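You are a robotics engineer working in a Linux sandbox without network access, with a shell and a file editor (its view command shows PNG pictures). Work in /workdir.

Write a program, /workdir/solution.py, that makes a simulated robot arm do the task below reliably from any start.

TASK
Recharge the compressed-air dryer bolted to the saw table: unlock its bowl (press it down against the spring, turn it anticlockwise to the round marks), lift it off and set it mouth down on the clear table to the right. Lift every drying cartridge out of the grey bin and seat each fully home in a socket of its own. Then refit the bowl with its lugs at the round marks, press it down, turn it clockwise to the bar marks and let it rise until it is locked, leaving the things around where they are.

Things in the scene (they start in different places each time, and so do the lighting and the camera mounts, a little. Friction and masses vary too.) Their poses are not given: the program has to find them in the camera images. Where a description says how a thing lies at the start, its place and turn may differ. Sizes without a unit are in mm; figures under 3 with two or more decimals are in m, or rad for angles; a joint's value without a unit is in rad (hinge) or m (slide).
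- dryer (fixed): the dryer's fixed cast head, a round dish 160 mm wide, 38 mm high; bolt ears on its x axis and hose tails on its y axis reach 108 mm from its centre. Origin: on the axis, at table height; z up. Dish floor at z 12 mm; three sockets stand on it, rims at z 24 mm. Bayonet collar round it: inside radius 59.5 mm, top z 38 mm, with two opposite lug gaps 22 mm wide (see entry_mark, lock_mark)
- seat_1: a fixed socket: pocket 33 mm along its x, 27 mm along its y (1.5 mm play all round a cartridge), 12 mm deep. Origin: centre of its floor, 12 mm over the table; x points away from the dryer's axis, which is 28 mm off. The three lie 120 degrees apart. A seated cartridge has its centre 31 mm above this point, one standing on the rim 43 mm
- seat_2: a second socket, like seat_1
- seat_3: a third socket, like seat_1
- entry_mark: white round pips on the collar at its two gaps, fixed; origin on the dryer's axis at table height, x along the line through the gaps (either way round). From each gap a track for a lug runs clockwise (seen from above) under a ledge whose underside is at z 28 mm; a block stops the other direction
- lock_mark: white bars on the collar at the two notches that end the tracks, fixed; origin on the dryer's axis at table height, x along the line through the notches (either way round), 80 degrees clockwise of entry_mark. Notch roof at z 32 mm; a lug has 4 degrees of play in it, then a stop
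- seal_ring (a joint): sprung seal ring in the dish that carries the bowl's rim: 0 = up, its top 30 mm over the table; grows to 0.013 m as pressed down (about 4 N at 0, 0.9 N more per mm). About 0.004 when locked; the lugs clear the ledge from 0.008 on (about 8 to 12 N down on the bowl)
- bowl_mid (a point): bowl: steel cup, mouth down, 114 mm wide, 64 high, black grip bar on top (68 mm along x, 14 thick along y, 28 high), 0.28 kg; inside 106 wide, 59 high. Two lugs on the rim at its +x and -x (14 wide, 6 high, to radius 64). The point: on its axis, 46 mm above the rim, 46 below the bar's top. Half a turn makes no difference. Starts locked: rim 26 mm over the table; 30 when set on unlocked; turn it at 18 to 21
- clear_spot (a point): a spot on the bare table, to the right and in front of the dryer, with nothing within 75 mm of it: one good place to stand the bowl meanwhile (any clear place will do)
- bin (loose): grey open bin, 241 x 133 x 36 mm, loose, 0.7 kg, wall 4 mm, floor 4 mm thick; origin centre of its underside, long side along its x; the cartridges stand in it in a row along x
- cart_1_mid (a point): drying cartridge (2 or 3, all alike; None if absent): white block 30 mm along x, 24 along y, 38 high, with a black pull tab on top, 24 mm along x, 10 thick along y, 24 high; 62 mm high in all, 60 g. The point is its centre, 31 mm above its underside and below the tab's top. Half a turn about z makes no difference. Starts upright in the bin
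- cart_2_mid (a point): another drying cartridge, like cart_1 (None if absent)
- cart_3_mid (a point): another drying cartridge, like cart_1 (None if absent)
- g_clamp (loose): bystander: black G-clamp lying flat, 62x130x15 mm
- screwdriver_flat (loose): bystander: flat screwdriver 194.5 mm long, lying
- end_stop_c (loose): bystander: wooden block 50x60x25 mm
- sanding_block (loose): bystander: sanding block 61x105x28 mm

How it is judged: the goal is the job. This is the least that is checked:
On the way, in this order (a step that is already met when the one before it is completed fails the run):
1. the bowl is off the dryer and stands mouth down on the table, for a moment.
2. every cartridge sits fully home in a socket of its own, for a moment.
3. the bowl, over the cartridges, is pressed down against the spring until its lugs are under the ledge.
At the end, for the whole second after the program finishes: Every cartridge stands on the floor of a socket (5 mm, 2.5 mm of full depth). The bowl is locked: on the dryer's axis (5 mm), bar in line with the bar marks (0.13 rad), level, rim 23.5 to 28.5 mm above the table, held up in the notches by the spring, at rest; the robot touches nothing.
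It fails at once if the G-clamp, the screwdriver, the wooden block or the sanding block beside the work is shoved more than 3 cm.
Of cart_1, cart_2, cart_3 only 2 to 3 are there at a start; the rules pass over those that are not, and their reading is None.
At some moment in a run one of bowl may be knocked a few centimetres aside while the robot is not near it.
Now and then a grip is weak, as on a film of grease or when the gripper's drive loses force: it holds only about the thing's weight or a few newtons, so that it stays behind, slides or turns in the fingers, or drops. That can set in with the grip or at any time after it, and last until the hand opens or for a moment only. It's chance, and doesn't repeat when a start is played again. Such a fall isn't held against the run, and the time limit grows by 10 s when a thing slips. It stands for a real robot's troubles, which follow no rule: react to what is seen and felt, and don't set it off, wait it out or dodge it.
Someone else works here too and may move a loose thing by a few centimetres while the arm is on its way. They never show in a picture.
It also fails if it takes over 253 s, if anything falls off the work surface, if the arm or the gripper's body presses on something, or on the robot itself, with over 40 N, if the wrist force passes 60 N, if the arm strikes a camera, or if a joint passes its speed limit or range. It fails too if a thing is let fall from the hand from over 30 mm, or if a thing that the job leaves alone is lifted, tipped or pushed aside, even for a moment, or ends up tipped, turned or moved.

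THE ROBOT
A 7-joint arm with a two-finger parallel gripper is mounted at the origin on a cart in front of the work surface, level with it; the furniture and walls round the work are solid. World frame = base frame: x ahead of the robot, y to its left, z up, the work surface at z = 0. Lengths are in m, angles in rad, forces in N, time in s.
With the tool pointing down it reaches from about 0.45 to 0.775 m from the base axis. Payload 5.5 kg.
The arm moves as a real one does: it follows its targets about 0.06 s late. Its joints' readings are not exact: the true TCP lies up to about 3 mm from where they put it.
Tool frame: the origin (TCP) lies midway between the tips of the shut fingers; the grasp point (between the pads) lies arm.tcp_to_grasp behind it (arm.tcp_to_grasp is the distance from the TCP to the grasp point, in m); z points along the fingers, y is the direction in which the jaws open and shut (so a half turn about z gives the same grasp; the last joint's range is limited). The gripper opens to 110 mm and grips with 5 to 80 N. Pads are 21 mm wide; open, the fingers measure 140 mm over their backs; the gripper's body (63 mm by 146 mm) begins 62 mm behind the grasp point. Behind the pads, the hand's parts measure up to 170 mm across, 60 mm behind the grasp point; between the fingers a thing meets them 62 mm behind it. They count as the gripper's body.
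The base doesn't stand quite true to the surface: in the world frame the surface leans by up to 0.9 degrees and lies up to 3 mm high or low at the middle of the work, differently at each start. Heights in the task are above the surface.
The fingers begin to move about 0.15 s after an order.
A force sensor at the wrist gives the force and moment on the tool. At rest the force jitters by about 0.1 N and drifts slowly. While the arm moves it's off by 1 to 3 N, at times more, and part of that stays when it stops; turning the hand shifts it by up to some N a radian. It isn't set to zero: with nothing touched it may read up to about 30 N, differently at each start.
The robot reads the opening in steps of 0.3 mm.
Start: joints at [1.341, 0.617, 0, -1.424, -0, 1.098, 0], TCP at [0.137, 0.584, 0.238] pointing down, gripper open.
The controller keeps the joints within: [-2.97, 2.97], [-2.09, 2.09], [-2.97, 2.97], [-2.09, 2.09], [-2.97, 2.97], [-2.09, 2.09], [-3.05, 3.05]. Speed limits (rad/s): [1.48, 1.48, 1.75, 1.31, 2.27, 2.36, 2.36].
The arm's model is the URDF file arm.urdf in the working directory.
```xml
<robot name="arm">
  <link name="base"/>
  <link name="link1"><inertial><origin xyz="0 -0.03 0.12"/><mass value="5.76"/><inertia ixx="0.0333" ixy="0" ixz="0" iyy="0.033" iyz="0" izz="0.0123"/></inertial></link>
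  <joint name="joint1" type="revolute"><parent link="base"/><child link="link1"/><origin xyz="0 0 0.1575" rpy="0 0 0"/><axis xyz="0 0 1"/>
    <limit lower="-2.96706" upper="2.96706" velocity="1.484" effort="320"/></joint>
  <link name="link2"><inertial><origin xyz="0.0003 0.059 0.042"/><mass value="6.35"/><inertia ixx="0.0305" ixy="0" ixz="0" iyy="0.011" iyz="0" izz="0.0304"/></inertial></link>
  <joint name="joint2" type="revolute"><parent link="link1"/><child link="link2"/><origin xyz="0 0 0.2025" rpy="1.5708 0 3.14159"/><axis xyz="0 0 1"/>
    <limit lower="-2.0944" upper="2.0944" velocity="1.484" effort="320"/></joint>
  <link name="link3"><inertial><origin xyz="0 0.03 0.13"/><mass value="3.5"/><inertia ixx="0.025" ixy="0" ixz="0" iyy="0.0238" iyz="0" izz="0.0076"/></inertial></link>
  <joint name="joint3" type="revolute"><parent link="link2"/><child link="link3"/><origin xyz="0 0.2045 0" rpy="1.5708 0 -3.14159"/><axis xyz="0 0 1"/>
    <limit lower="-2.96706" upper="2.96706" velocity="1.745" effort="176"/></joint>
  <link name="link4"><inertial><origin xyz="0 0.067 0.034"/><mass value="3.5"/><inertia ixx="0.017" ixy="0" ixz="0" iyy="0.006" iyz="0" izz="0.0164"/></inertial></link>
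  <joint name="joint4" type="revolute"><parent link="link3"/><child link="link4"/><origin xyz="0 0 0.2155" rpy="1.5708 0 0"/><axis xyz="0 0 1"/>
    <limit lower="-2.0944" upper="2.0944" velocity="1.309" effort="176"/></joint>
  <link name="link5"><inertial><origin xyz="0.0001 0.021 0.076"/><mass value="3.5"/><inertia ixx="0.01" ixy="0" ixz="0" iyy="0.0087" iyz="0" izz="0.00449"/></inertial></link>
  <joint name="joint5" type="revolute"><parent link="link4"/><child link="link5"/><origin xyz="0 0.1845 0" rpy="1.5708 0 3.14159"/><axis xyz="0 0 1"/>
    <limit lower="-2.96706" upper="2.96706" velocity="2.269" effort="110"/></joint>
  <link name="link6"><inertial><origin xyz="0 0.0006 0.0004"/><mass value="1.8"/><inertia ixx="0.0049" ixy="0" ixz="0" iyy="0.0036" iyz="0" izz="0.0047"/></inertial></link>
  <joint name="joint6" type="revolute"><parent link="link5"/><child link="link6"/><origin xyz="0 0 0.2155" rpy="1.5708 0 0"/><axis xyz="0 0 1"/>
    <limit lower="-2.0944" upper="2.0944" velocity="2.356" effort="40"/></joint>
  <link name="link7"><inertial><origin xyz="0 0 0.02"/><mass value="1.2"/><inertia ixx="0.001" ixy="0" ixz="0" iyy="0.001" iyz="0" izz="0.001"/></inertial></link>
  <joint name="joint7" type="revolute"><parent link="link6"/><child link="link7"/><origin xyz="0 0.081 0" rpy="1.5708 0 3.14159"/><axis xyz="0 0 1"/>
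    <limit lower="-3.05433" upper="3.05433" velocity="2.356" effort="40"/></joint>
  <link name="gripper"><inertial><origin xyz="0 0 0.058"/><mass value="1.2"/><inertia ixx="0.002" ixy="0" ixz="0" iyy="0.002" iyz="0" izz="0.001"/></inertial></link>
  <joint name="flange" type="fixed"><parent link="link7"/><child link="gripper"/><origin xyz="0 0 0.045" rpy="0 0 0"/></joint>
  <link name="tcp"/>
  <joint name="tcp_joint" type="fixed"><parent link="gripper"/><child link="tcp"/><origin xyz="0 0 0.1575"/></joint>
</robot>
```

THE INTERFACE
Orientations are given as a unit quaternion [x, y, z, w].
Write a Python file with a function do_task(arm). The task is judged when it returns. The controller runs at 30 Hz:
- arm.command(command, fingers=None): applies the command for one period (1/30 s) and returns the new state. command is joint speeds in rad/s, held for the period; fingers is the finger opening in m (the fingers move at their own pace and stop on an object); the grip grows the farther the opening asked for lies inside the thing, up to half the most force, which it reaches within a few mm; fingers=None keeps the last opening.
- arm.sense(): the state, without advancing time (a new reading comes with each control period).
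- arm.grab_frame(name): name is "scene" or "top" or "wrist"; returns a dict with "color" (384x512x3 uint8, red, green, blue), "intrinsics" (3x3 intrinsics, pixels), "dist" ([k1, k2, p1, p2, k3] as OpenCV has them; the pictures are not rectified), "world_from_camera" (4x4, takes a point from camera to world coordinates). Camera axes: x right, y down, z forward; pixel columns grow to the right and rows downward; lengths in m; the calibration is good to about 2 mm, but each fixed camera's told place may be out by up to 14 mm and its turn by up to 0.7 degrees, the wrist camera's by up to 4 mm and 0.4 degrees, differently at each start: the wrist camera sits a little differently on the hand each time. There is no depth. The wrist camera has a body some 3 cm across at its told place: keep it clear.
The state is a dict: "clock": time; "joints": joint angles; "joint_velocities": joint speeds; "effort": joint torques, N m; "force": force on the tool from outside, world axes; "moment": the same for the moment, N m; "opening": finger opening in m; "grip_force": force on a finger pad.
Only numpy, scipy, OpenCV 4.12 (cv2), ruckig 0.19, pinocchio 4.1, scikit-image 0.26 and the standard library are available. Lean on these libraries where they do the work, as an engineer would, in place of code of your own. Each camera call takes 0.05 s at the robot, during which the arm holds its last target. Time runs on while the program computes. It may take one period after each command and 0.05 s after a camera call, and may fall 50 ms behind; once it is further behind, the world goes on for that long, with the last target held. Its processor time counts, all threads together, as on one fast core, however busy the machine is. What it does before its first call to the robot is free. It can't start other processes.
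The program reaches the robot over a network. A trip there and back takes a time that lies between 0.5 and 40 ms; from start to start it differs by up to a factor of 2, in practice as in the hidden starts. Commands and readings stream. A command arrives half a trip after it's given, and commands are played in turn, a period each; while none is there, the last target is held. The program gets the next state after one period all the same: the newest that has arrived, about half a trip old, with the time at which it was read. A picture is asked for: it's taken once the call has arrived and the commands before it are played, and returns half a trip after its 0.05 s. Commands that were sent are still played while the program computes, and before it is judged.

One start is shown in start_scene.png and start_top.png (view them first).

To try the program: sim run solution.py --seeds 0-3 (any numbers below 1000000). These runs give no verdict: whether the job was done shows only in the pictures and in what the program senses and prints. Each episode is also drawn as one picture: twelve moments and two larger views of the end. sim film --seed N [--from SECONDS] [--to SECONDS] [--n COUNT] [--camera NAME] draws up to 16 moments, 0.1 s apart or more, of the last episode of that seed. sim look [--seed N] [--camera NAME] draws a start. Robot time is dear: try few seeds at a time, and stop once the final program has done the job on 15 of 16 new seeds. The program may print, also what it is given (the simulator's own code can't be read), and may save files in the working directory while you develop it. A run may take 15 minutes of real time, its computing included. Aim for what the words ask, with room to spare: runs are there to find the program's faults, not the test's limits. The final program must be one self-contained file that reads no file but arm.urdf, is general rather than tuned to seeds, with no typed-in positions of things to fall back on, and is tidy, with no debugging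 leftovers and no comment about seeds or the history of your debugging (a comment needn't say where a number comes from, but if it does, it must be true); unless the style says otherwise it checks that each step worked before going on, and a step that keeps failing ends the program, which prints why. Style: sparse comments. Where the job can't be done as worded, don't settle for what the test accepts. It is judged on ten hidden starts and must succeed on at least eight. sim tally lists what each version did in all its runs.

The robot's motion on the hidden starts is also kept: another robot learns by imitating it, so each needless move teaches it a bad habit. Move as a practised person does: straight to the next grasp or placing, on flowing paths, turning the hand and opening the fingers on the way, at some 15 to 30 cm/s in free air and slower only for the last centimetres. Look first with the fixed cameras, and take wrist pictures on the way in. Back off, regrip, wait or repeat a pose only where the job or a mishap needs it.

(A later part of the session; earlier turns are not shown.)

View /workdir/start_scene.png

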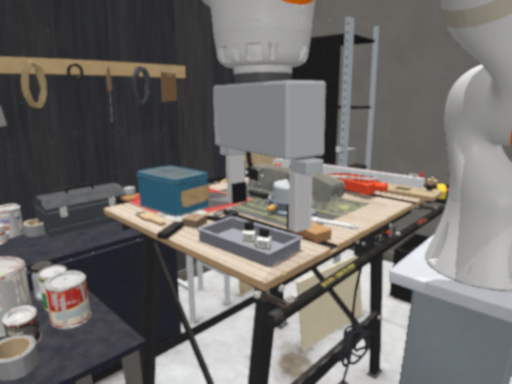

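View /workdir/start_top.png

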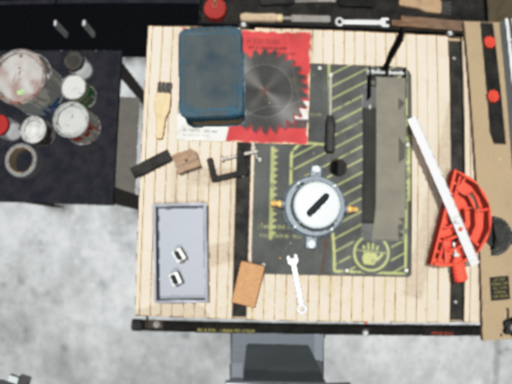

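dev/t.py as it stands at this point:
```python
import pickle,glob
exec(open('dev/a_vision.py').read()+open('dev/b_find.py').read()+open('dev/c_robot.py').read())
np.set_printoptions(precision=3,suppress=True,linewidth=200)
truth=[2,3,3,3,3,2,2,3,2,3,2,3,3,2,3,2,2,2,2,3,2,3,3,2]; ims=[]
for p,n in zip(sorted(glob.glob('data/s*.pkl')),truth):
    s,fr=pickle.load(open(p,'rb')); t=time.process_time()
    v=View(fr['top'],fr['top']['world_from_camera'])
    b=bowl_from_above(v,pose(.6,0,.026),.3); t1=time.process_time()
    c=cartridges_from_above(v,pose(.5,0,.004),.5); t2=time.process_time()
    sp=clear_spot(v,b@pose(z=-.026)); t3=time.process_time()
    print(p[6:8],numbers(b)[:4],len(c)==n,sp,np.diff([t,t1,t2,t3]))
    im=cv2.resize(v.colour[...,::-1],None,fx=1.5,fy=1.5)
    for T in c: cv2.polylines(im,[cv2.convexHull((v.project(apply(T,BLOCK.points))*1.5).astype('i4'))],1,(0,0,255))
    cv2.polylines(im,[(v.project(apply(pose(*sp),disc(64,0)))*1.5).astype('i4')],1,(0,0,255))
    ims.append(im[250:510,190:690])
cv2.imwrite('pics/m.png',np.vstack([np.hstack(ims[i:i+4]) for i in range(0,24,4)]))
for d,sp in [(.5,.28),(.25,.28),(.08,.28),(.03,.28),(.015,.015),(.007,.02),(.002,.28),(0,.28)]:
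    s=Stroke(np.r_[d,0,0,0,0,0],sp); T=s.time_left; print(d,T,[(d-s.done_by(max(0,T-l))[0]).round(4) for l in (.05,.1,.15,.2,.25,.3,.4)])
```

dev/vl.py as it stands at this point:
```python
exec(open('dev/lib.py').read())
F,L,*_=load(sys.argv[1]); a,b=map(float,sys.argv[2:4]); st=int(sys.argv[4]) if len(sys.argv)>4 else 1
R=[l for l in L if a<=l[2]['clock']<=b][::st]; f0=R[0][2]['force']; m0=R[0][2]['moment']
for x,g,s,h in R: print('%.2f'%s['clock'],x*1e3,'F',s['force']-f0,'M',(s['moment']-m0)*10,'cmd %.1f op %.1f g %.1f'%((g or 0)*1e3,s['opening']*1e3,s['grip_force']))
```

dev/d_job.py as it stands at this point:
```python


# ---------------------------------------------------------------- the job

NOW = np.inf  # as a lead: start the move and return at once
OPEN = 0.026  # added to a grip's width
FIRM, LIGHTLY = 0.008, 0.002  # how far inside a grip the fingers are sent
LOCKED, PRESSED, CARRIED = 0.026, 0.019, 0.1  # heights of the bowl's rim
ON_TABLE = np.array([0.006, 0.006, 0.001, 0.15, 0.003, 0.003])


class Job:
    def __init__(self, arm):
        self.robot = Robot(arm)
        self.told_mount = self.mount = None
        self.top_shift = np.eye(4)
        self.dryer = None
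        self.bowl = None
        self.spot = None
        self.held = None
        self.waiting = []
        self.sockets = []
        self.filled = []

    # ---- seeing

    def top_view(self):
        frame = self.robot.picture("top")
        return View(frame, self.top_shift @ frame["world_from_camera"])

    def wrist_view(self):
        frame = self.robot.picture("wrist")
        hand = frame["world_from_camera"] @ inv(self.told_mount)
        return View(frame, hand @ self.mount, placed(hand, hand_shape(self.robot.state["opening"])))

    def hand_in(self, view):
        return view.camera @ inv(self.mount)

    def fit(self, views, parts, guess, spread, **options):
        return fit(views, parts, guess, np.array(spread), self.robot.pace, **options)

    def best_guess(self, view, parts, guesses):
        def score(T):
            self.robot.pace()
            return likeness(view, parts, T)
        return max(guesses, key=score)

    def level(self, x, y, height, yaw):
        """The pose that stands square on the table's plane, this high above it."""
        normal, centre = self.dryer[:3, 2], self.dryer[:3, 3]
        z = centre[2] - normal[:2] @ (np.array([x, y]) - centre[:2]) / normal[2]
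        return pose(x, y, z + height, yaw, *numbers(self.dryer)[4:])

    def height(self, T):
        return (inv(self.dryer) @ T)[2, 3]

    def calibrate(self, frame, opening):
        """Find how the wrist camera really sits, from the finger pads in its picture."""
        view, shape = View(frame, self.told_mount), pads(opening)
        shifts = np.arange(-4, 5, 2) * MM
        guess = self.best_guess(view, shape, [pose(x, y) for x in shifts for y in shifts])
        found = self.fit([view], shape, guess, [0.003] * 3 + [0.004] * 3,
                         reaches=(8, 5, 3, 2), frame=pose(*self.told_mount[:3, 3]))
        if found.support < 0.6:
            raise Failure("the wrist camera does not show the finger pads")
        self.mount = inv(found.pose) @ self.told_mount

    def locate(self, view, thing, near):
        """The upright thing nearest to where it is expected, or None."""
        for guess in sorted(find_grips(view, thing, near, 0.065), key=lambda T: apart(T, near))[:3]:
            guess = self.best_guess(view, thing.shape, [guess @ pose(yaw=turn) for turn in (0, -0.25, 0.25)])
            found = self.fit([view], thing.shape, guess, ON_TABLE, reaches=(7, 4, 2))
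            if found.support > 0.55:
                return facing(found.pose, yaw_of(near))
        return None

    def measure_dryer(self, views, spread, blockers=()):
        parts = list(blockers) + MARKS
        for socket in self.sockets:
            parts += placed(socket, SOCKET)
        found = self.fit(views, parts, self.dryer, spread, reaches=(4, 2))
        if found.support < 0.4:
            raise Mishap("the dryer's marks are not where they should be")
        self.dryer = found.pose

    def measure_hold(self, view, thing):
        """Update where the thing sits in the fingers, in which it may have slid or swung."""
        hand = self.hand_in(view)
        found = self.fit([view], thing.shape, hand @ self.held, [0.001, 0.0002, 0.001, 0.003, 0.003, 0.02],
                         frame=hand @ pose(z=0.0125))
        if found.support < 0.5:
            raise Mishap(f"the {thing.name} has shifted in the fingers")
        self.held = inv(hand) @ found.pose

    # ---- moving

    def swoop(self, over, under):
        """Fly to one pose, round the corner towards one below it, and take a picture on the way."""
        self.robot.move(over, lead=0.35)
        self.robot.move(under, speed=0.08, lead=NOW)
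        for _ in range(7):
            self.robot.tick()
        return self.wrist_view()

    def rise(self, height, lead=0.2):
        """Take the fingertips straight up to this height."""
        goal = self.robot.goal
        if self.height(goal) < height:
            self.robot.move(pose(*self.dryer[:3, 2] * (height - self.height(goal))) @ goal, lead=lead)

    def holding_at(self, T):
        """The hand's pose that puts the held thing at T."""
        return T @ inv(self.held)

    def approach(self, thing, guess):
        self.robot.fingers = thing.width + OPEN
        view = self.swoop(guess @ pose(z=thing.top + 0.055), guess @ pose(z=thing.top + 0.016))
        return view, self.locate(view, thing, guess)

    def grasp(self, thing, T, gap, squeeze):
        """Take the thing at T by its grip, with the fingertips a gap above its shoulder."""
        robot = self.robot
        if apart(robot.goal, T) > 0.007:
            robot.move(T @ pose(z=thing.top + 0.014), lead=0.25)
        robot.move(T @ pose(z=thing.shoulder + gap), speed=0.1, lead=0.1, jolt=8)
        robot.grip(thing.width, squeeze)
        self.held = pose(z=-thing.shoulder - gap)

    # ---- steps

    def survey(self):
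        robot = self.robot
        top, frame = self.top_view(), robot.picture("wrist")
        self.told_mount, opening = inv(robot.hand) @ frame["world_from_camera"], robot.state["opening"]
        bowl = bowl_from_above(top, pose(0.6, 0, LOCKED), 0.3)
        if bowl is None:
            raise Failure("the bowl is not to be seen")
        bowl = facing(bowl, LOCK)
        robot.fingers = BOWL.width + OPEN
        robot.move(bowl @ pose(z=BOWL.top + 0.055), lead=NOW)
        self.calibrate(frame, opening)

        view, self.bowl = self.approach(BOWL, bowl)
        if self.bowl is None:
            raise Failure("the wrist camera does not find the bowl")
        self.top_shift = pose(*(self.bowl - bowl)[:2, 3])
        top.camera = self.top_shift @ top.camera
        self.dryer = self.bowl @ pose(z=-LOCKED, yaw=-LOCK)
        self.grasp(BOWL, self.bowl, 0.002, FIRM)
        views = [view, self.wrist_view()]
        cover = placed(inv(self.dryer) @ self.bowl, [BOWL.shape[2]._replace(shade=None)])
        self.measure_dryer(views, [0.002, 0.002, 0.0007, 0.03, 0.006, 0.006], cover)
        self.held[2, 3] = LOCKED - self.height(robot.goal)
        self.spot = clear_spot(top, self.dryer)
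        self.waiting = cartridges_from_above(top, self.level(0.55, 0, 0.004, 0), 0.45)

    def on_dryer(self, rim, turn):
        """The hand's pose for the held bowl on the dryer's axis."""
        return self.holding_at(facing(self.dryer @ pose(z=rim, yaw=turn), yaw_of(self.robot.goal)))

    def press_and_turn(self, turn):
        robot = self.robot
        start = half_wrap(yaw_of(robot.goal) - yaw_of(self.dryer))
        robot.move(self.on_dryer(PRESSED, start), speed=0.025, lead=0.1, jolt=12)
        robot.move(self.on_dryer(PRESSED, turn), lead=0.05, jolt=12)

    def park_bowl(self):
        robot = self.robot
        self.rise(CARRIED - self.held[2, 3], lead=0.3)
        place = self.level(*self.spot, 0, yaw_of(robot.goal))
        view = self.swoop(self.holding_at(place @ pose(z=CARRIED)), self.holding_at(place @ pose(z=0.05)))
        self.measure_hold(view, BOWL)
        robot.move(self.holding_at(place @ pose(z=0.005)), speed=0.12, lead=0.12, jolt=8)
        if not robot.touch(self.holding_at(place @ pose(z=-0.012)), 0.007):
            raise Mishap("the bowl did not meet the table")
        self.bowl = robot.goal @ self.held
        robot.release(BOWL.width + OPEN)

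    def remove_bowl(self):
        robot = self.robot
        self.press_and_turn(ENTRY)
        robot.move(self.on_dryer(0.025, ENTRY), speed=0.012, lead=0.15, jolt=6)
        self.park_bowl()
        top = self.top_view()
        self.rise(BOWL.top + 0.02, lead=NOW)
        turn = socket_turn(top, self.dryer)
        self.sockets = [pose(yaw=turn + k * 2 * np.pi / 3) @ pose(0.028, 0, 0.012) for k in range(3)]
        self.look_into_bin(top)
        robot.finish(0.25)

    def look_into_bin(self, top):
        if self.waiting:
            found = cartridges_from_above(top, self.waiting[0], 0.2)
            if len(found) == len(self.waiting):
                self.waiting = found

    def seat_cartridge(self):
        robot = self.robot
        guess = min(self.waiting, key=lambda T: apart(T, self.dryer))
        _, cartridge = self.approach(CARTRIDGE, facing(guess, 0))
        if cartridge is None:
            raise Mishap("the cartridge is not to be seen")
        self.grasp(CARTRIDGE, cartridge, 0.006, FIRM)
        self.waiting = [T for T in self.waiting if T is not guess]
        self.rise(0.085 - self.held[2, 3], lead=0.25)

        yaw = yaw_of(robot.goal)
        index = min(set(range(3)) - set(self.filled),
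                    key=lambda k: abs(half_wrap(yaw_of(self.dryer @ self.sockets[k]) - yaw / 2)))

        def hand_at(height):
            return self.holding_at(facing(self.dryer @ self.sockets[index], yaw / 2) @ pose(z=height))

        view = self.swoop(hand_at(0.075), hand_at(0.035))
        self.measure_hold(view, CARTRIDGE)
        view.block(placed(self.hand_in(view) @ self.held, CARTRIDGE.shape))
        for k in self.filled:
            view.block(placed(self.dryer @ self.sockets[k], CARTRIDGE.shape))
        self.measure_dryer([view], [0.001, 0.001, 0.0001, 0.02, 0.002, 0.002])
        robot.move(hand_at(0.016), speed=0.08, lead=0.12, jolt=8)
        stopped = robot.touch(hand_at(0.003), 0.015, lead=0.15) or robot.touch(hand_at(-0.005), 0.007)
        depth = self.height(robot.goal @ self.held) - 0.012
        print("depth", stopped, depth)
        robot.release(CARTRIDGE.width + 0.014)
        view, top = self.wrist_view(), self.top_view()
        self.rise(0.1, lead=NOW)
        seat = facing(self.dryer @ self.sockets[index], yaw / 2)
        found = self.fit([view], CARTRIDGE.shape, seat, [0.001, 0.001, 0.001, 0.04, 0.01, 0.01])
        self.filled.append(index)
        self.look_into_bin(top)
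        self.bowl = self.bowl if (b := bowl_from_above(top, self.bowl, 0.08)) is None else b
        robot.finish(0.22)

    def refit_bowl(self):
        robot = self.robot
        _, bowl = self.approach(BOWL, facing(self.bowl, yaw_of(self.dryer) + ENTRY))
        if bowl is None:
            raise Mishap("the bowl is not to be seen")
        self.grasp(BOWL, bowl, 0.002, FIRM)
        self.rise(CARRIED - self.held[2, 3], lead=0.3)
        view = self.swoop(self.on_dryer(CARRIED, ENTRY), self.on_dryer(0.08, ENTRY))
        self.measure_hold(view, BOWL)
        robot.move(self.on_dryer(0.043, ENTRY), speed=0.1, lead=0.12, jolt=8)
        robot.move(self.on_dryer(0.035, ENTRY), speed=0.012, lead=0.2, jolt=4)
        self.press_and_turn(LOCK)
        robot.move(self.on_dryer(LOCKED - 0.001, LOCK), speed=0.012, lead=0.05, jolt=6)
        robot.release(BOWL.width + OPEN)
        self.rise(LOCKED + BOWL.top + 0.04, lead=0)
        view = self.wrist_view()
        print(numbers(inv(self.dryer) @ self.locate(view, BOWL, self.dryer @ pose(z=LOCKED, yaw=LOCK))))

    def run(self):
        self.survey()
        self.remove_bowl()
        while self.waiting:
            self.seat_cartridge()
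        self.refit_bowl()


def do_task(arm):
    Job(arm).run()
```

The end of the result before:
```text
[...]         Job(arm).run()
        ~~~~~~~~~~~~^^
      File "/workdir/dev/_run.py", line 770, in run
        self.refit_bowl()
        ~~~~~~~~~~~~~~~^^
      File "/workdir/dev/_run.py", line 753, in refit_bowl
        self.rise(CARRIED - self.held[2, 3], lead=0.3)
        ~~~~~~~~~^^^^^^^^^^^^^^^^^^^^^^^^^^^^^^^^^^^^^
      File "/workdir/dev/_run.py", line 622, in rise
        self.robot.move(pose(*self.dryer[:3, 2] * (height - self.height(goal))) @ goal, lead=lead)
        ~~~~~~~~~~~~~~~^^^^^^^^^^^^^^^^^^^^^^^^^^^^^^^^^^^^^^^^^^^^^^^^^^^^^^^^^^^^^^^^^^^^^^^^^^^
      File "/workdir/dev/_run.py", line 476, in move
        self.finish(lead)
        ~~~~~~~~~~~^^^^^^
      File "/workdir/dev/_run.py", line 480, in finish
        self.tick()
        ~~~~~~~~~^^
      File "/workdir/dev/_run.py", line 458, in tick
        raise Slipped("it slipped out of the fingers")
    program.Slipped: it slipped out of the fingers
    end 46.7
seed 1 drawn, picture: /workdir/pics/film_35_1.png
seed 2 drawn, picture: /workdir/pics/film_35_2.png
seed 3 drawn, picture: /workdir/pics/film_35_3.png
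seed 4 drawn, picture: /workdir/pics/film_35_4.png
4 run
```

```bash
cd /workdir; mkdir -p data/probe; cp data/run[1-4].pkl data/probe/; cat > dev/shape.py <<'E'
exec(open('dev/lib.py').read())
np.set_printoptions(precision=2)
def sdist(uv,e):
    h=cv2.convexHull(uv.astype('f4'),returnPoints=False)[:,0]; a=uv[h]; d=np.roll(a,-1,0)-a; L=np.hypot(*d.T); k=L>1e-3
    n=d[k,::-1]*(1,-1)/L[k,None]; return (e@n.T-(a[k]*n).sum(1)).max(1)
def shapefit(items,make,s0,ssig):
    # items: (view,T,spread,frame)
    s0=np.array(s0,float); ssig=np.array(ssig,float); s=s0.copy(); U=[np.zeros(6) for _ in items]
    def TT(it,u): return it[3]@pose(*(u*it[2]))@inv(it[3])@it[1]
    for reach in (5,3,2,2):
        parts=make(s); obs=[]
        for it,u in zip(items,U):
            o=[]
            for k,p in enumerate(parts):
                if p.shade is None: o.append(np.zeros((0,2))); continue
                ol=it[0].outline([q._replace(shade=None) for q in parts[:k]]+[p],TT(it,u),reach); o.append(ol.edges[ol.strength>.08])
            obs.append(o)
        def r1(parts,it,u,o): return np.concatenate([sdist(it[0].project(apply(TT(it,u),p.points)),e) for p,e in zip(parts,o) if len(e)])
        for _ in range(3):
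            parts=make(s); dparts=[make(s+ssig*.02*np.eye(len(s))[j]) for j in range(len(s))]
            rows=[];rhs=[];n=len(s)+6*len(items); allr=[]
            for i,(it,u,o) in enumerate(zip(items,U,obs)):
                r=r1(parts,it,u,o); J=np.zeros((len(r),n)); allr.append(r)
                for j in range(len(s)): J[:,j]=(r1(dparts[j],it,u,o)-r)/.02
                for j in range(6): J[:,len(s)+6*i+j]=(r1(parts,it,u+.01*np.eye(6)[j],o)-r)/.01
                w=1/np.sqrt(1+(r/(reach/4))**2); rows.append(J*w[:,None]); rhs.append(-r*w)
            rows.append(np.eye(n)); rhs.append(-np.r_[(s-s0)/ssig,np.concatenate(U)])
            d=np.linalg.lstsq(np.vstack(rows),np.concatenate(rhs),rcond=None)[0]
            s=s+d[:len(s)]*ssig; U=[u+d[len(s)+6*i:][:6] for i,u in enumerate(U)]
    print('shape',s,'med',np.median(abs(np.concatenate(allr))))
    return s,[TT(it,u) for it,u in zip(items,U)]
def collect(kind):
    items=[]
    for seed in (1,2,4):
        F,L,fits,info=pickle.load(open('data/probe/run%d.pkl'%seed,'rb'))
        for i,f in enumerate(fits):
            isb=len(f['parts'])==3
            if f['who']=='locate' and 'truez' in f and isb==(kind=='bowl'):
                T=f['pose'].copy(); T[2,3]=f['truez']; v=views_of(F,f)[0]; T[:2,3]+=(T[2,3]-f['pose'][2,3])*(v.camera[:2,3]-T[:2,3])/(v.camera[2,3]-T[2,3]-.05)
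                items.append((v,T,np.array([.005,.005,.00001,.1,.004,.004]),pose(*T[:3,3])))
            if f['who']=='measure_hold' and isb==(kind=='bowl'):
                v=views_of(F,f)[0]; h=v.camera@inv(info['mount'])
                items.append((v,h@pose(z=-.066 if isb else -.044),np.array([.002,.0003,.00001,.003,.003,.005]),h))
    return items
if __name__=='__main__':
    def bowl(s):
        cup=np.vstack([disc(s[5],s[6],corners=48),disc(s[7],64,corners=48)])
        return [Part(rounded_box(*s[:5]),DARK,True),Part(cup,EITHER),Part(np.vstack([cup,disc(s[8],s[9],corners=48)]),EITHER,True)]
    it=collect('bowl'); s,Ts=shapefit(it,bowl,[34.3,7.5,64.5,92.2,6,57,57,53,57,0],[1,1,3,2,2,1,4,3,1,3])
    ims=[draw(i[0],bowl(s),T) for i,T in zip(it,Ts)][:8]
    for i,T in zip(it,Ts): print(numbers(inv(i[1])@T)*1e3)
    def cart(s):
        return [Part(rounded_box(*s[:5]),DARK,True),Part(rounded_box(*s[5:10]),EITHER),Part(rounded_box(15,12,24,38,2.5),None,True),Part(rounded_box(s[5],s[6],s[10],s[10]+8,s[9])*[1,1,0]+[0,0,s[10]*MM],DARK)]
    it=collect('cart'); s,Ts=shapefit(it,cart,[12.2,5.1,38.3,62,3.3,15,12,0,38,2.5,12],[1,1,2,2,1,1,1,2,2,1,2])
    for i,T in zip(it,Ts): print(numbers(inv(i[1])@T)*1e3)
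    ims+=[draw(i[0],cart(s),T) for i,T in zip(it,Ts)][::2][:8]
    sheet(ims)
E
python3 dev/shape.py
```

View /workdir/pics/m.png

```text
shape [34.7   7.86 62.35 94.56  7.85 56.28 56.74 52.1  56.21  0.71] med 0.35124927763274627
[-0.02  0.   -0.   -4.05  1.22 -0.2 ]
[ 0.59 -0.   -0.   -0.69  1.26  0.61]
[ 0.1  -0.25  0.    2.35 -4.62 -3.41]
[ 0.15  0.02 -0.   -0.75  0.56  1.1 ]
[-0.13 -0.4  -0.    3.52 -6.1   3.15]
[ 0.14 -0.02 -0.   -3.63  2.31  0.97]
[ 0.77 -0.09  0.   -0.73 -0.14 -2.32]
[-0.38  0.16 -0.    2.23 -0.6  -0.19]
shape [12.07  5.06 37.81 61.89  3.2  14.77 11.55  0.69 37.29  2.06 12.63] med 0.2574324042163596
[ 0.06 -0.17 -0.   11.75 -2.18  0.16]
[ 0.22 -0.13  0.   -0.14 -0.75 -0.29]
[ 0.05 -0.17 -0.    7.13 -1.76  0.51]
[ 0.32  0.1   0.   -0.    0.28  2.07]
[0.02 0.05 0.   0.46 2.68 0.44]
[-1.14  0.13  0.    0.03  0.44 -0.61]
[-0.58 -0.22 -0.   -2.94 -3.32  3.61]
[ 1.22  0.11  0.    0.21  0.19 -6.1 ]
[ 0.07 -0.36 -0.   -4.72 -5.78  0.78]
[ 1.08 -0.05  0.   -0.07  0.01 -1.57]
[ 0.09 -0.25 -0.   -5.68 -3.12 -0.79]
[ 1.57 -0.11  0.    0.07 -0.36 -0.93]
[ 0.08 -0.06  0.   10.61 -1.27 -0.53]
[0.51 0.   0.   0.09 0.3  3.45]
[-0.02 -0.13 -0.   -2.58 -2.66 -0.87]
[ 0.79 -0.04  0.    0.26 -0.17  3.18]
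[ 0.11 -0.    0.    7.47 -1.07 -0.27]
[ 1.11 -0.12  0.   -0.29 -0.54  2.64]
```

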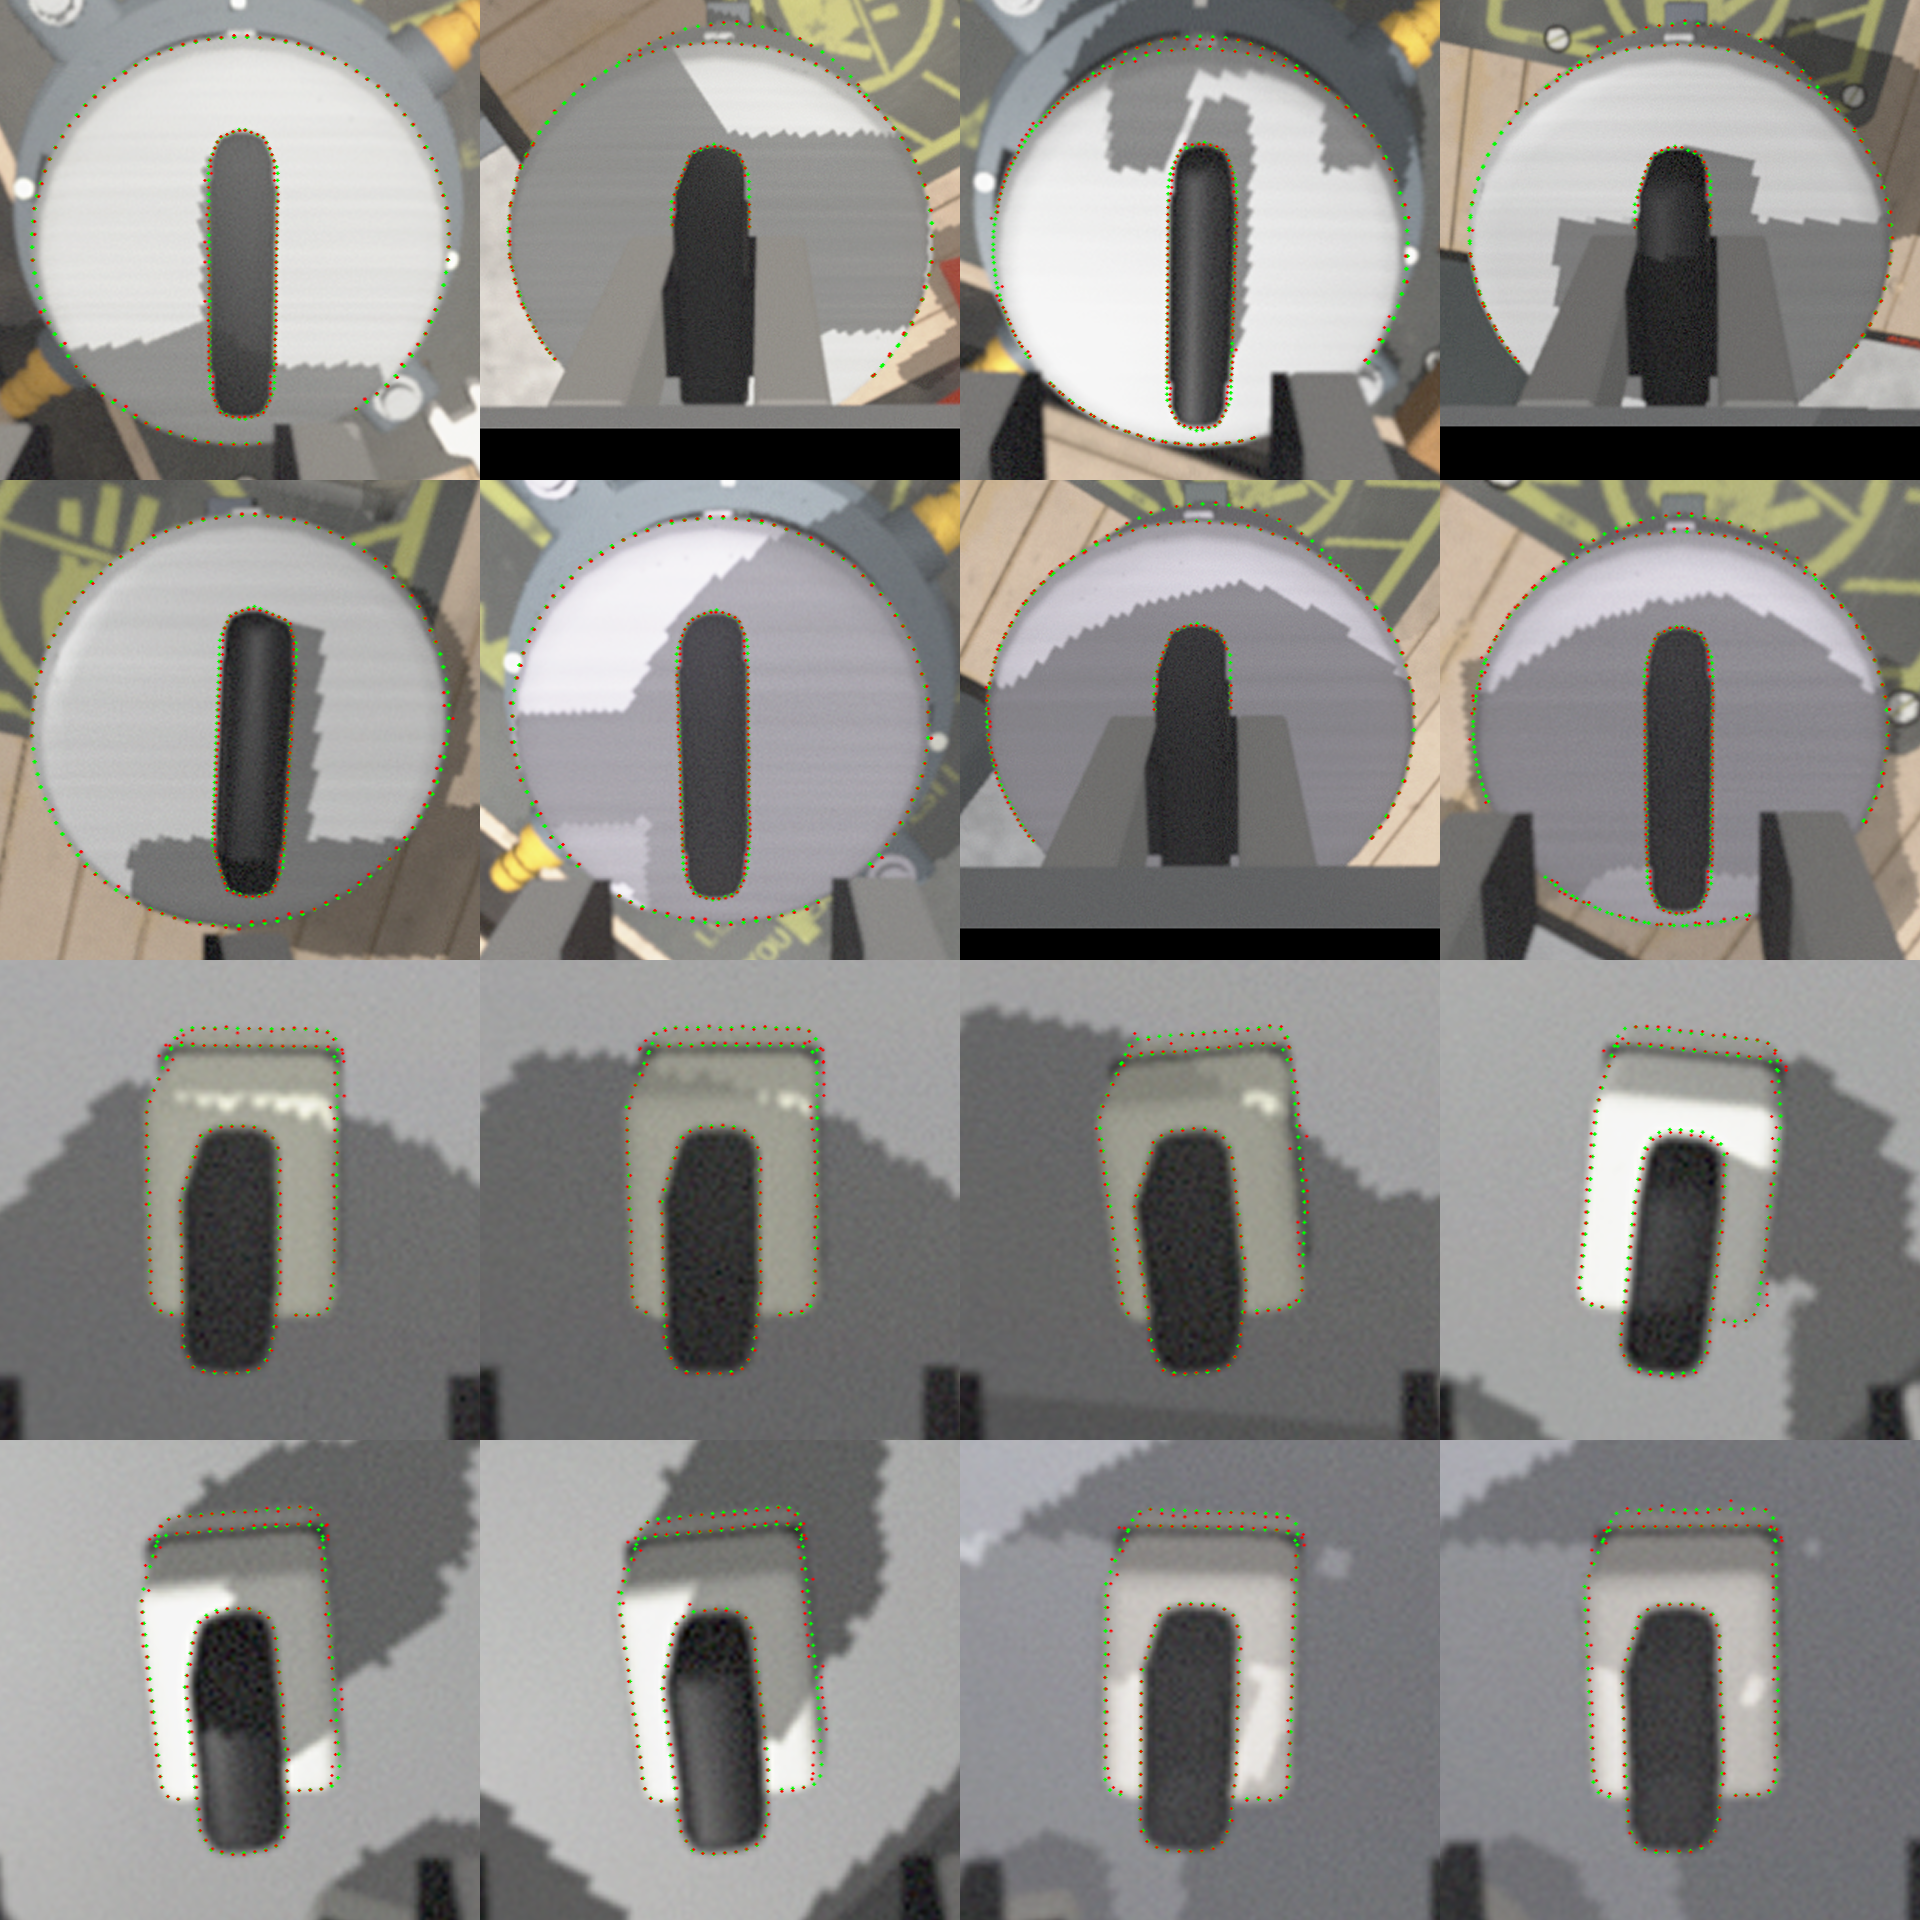

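```bash
cd /workdir; cat > dev/t.py <<'E'
__name__='x'
exec(open('dev/shape.py').read())
def bowl(s):
    cup=np.vstack([disc(s[5],s[6],corners=48),disc(s[7],64,corners=48)])
    return [Part(np.vstack([rounded_box(*s[:5]),rounded_box(*s[10:15])]),DARK,True),Part(cup,EITHER),Part(np.vstack([cup,disc(s[8],s[9],corners=48)]),EITHER,True)]
it=collect('bowl'); s,Ts=shapefit(it,bowl,[34,7,64,92,5,56.5,57,52,56.3,0, 25,8,76,93,6],[1,.5,2,1,2,1,4,3,1,3, 3,1,5,2,2])
ims=[draw(i[0],bowl(s),T) for i,T in zip(it,Ts)][:8]
# dryer marks: one shared pose per seed is not enforced; z is the probed one
items=[]
for seed in (1,2,4):
    F,L,fits,info=pickle.load(open('data/probe/run%d.pkl'%seed,'rb'))
    z=fits[1]['truez']-.026
    for f in fits:
        if f['who']=='measure_dryer':
            for v in views_of(F,f):
                if len(f['views'])==2: v.block(placed(f['pose'],[Part(*f['parts'][0])]))
                else: pass
                T=f['pose'].copy(); T[2,3]=z
                if len(f['views'])==2: v.hidden=v.hidden; items.append((v,T,np.array([.003,.003,.00001,.03,.005,.005]),pose(*T[:3,3]),0))
                else: items.append((v,T,np.array([.003,.003,.00001,.03,.005,.005]),pose(*T[:3,3]),1))
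def marks(s):
    return [part for turn in (0, np.pi) for part in (
    placed(pose(yaw=turn + ENTRY), [Part(disc(s[0], s[1], x=s[2]), LIGHT)])
    + placed(pose(yaw=turn + LOCK), [Part(box((s[3], s[4]), (-s[5], s[5]), (s[1],)), LIGHT)])
    + placed(pose(yaw=turn), [Part(disc(s[6], s[7], x=s[8]), LIGHT)]))]
s,Ts=shapefit(items,marks,[3.3,39,69.1,65.8,74.3,2.2,9.1,12.2,93],[.5,1,1,1,1,.5,.5,2,1])
for i,T in zip(items,Ts): print(i[4],numbers(T)*1e3)
ims+=[draw(i[0],marks(s),T) for i,T in zip(items,Ts)][::2][:8]
sheet(ims)
E
python3 dev/t.py
```

View /workdir/pics/m.png

```text
shape [33.82  6.84 64.85 92.55  4.79 56.18 57.04 52.16 56.06  0.38 25.6   7.97 70.94 92.36  5.55] med 0.303700144982173
shape [ 3.19 38.66 68.97 65.9  74.18  2.06  9.14 12.12 92.9 ] med 0.24682514415104606
0 [557.05  32.67   0.8  325.39   0.7    3.05]
0 [556.69  32.51   0.8  325.8   -0.27   4.75]
1 [557.06  32.49   0.8  325.03  -0.86   4.61]
1 [556.89  32.35   0.8  325.48   0.92   3.63]
1 [556.86  32.37   0.8  326.63  -1.29   4.59]
0 [ 560.29   43.09   -1.27 -495.4    -0.5    -3.32]
0 [ 559.7    43.28   -1.27 -492.67    0.32   -3.18]
1 [ 560.13   43.31   -1.27 -491.34    3.     -3.7 ]
1 [ 559.86   42.93   -1.27 -492.81    0.49   -2.93]
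1 [ 560.07   43.05   -1.27 -494.77    1.28   -5.78]
0 [ 604.87    0.39    3.35 -144.67   -0.77   -1.39]
0 [ 604.42    0.27    3.35 -144.31   -1.81    0.31]
1 [ 604.54    0.08    3.35 -141.4     0.98   -2.59]
1 [ 604.48    0.05    3.35 -142.48   -0.52    1.32]
1 [ 604.73    0.18    3.35 -142.95    0.55    0.3 ]
```

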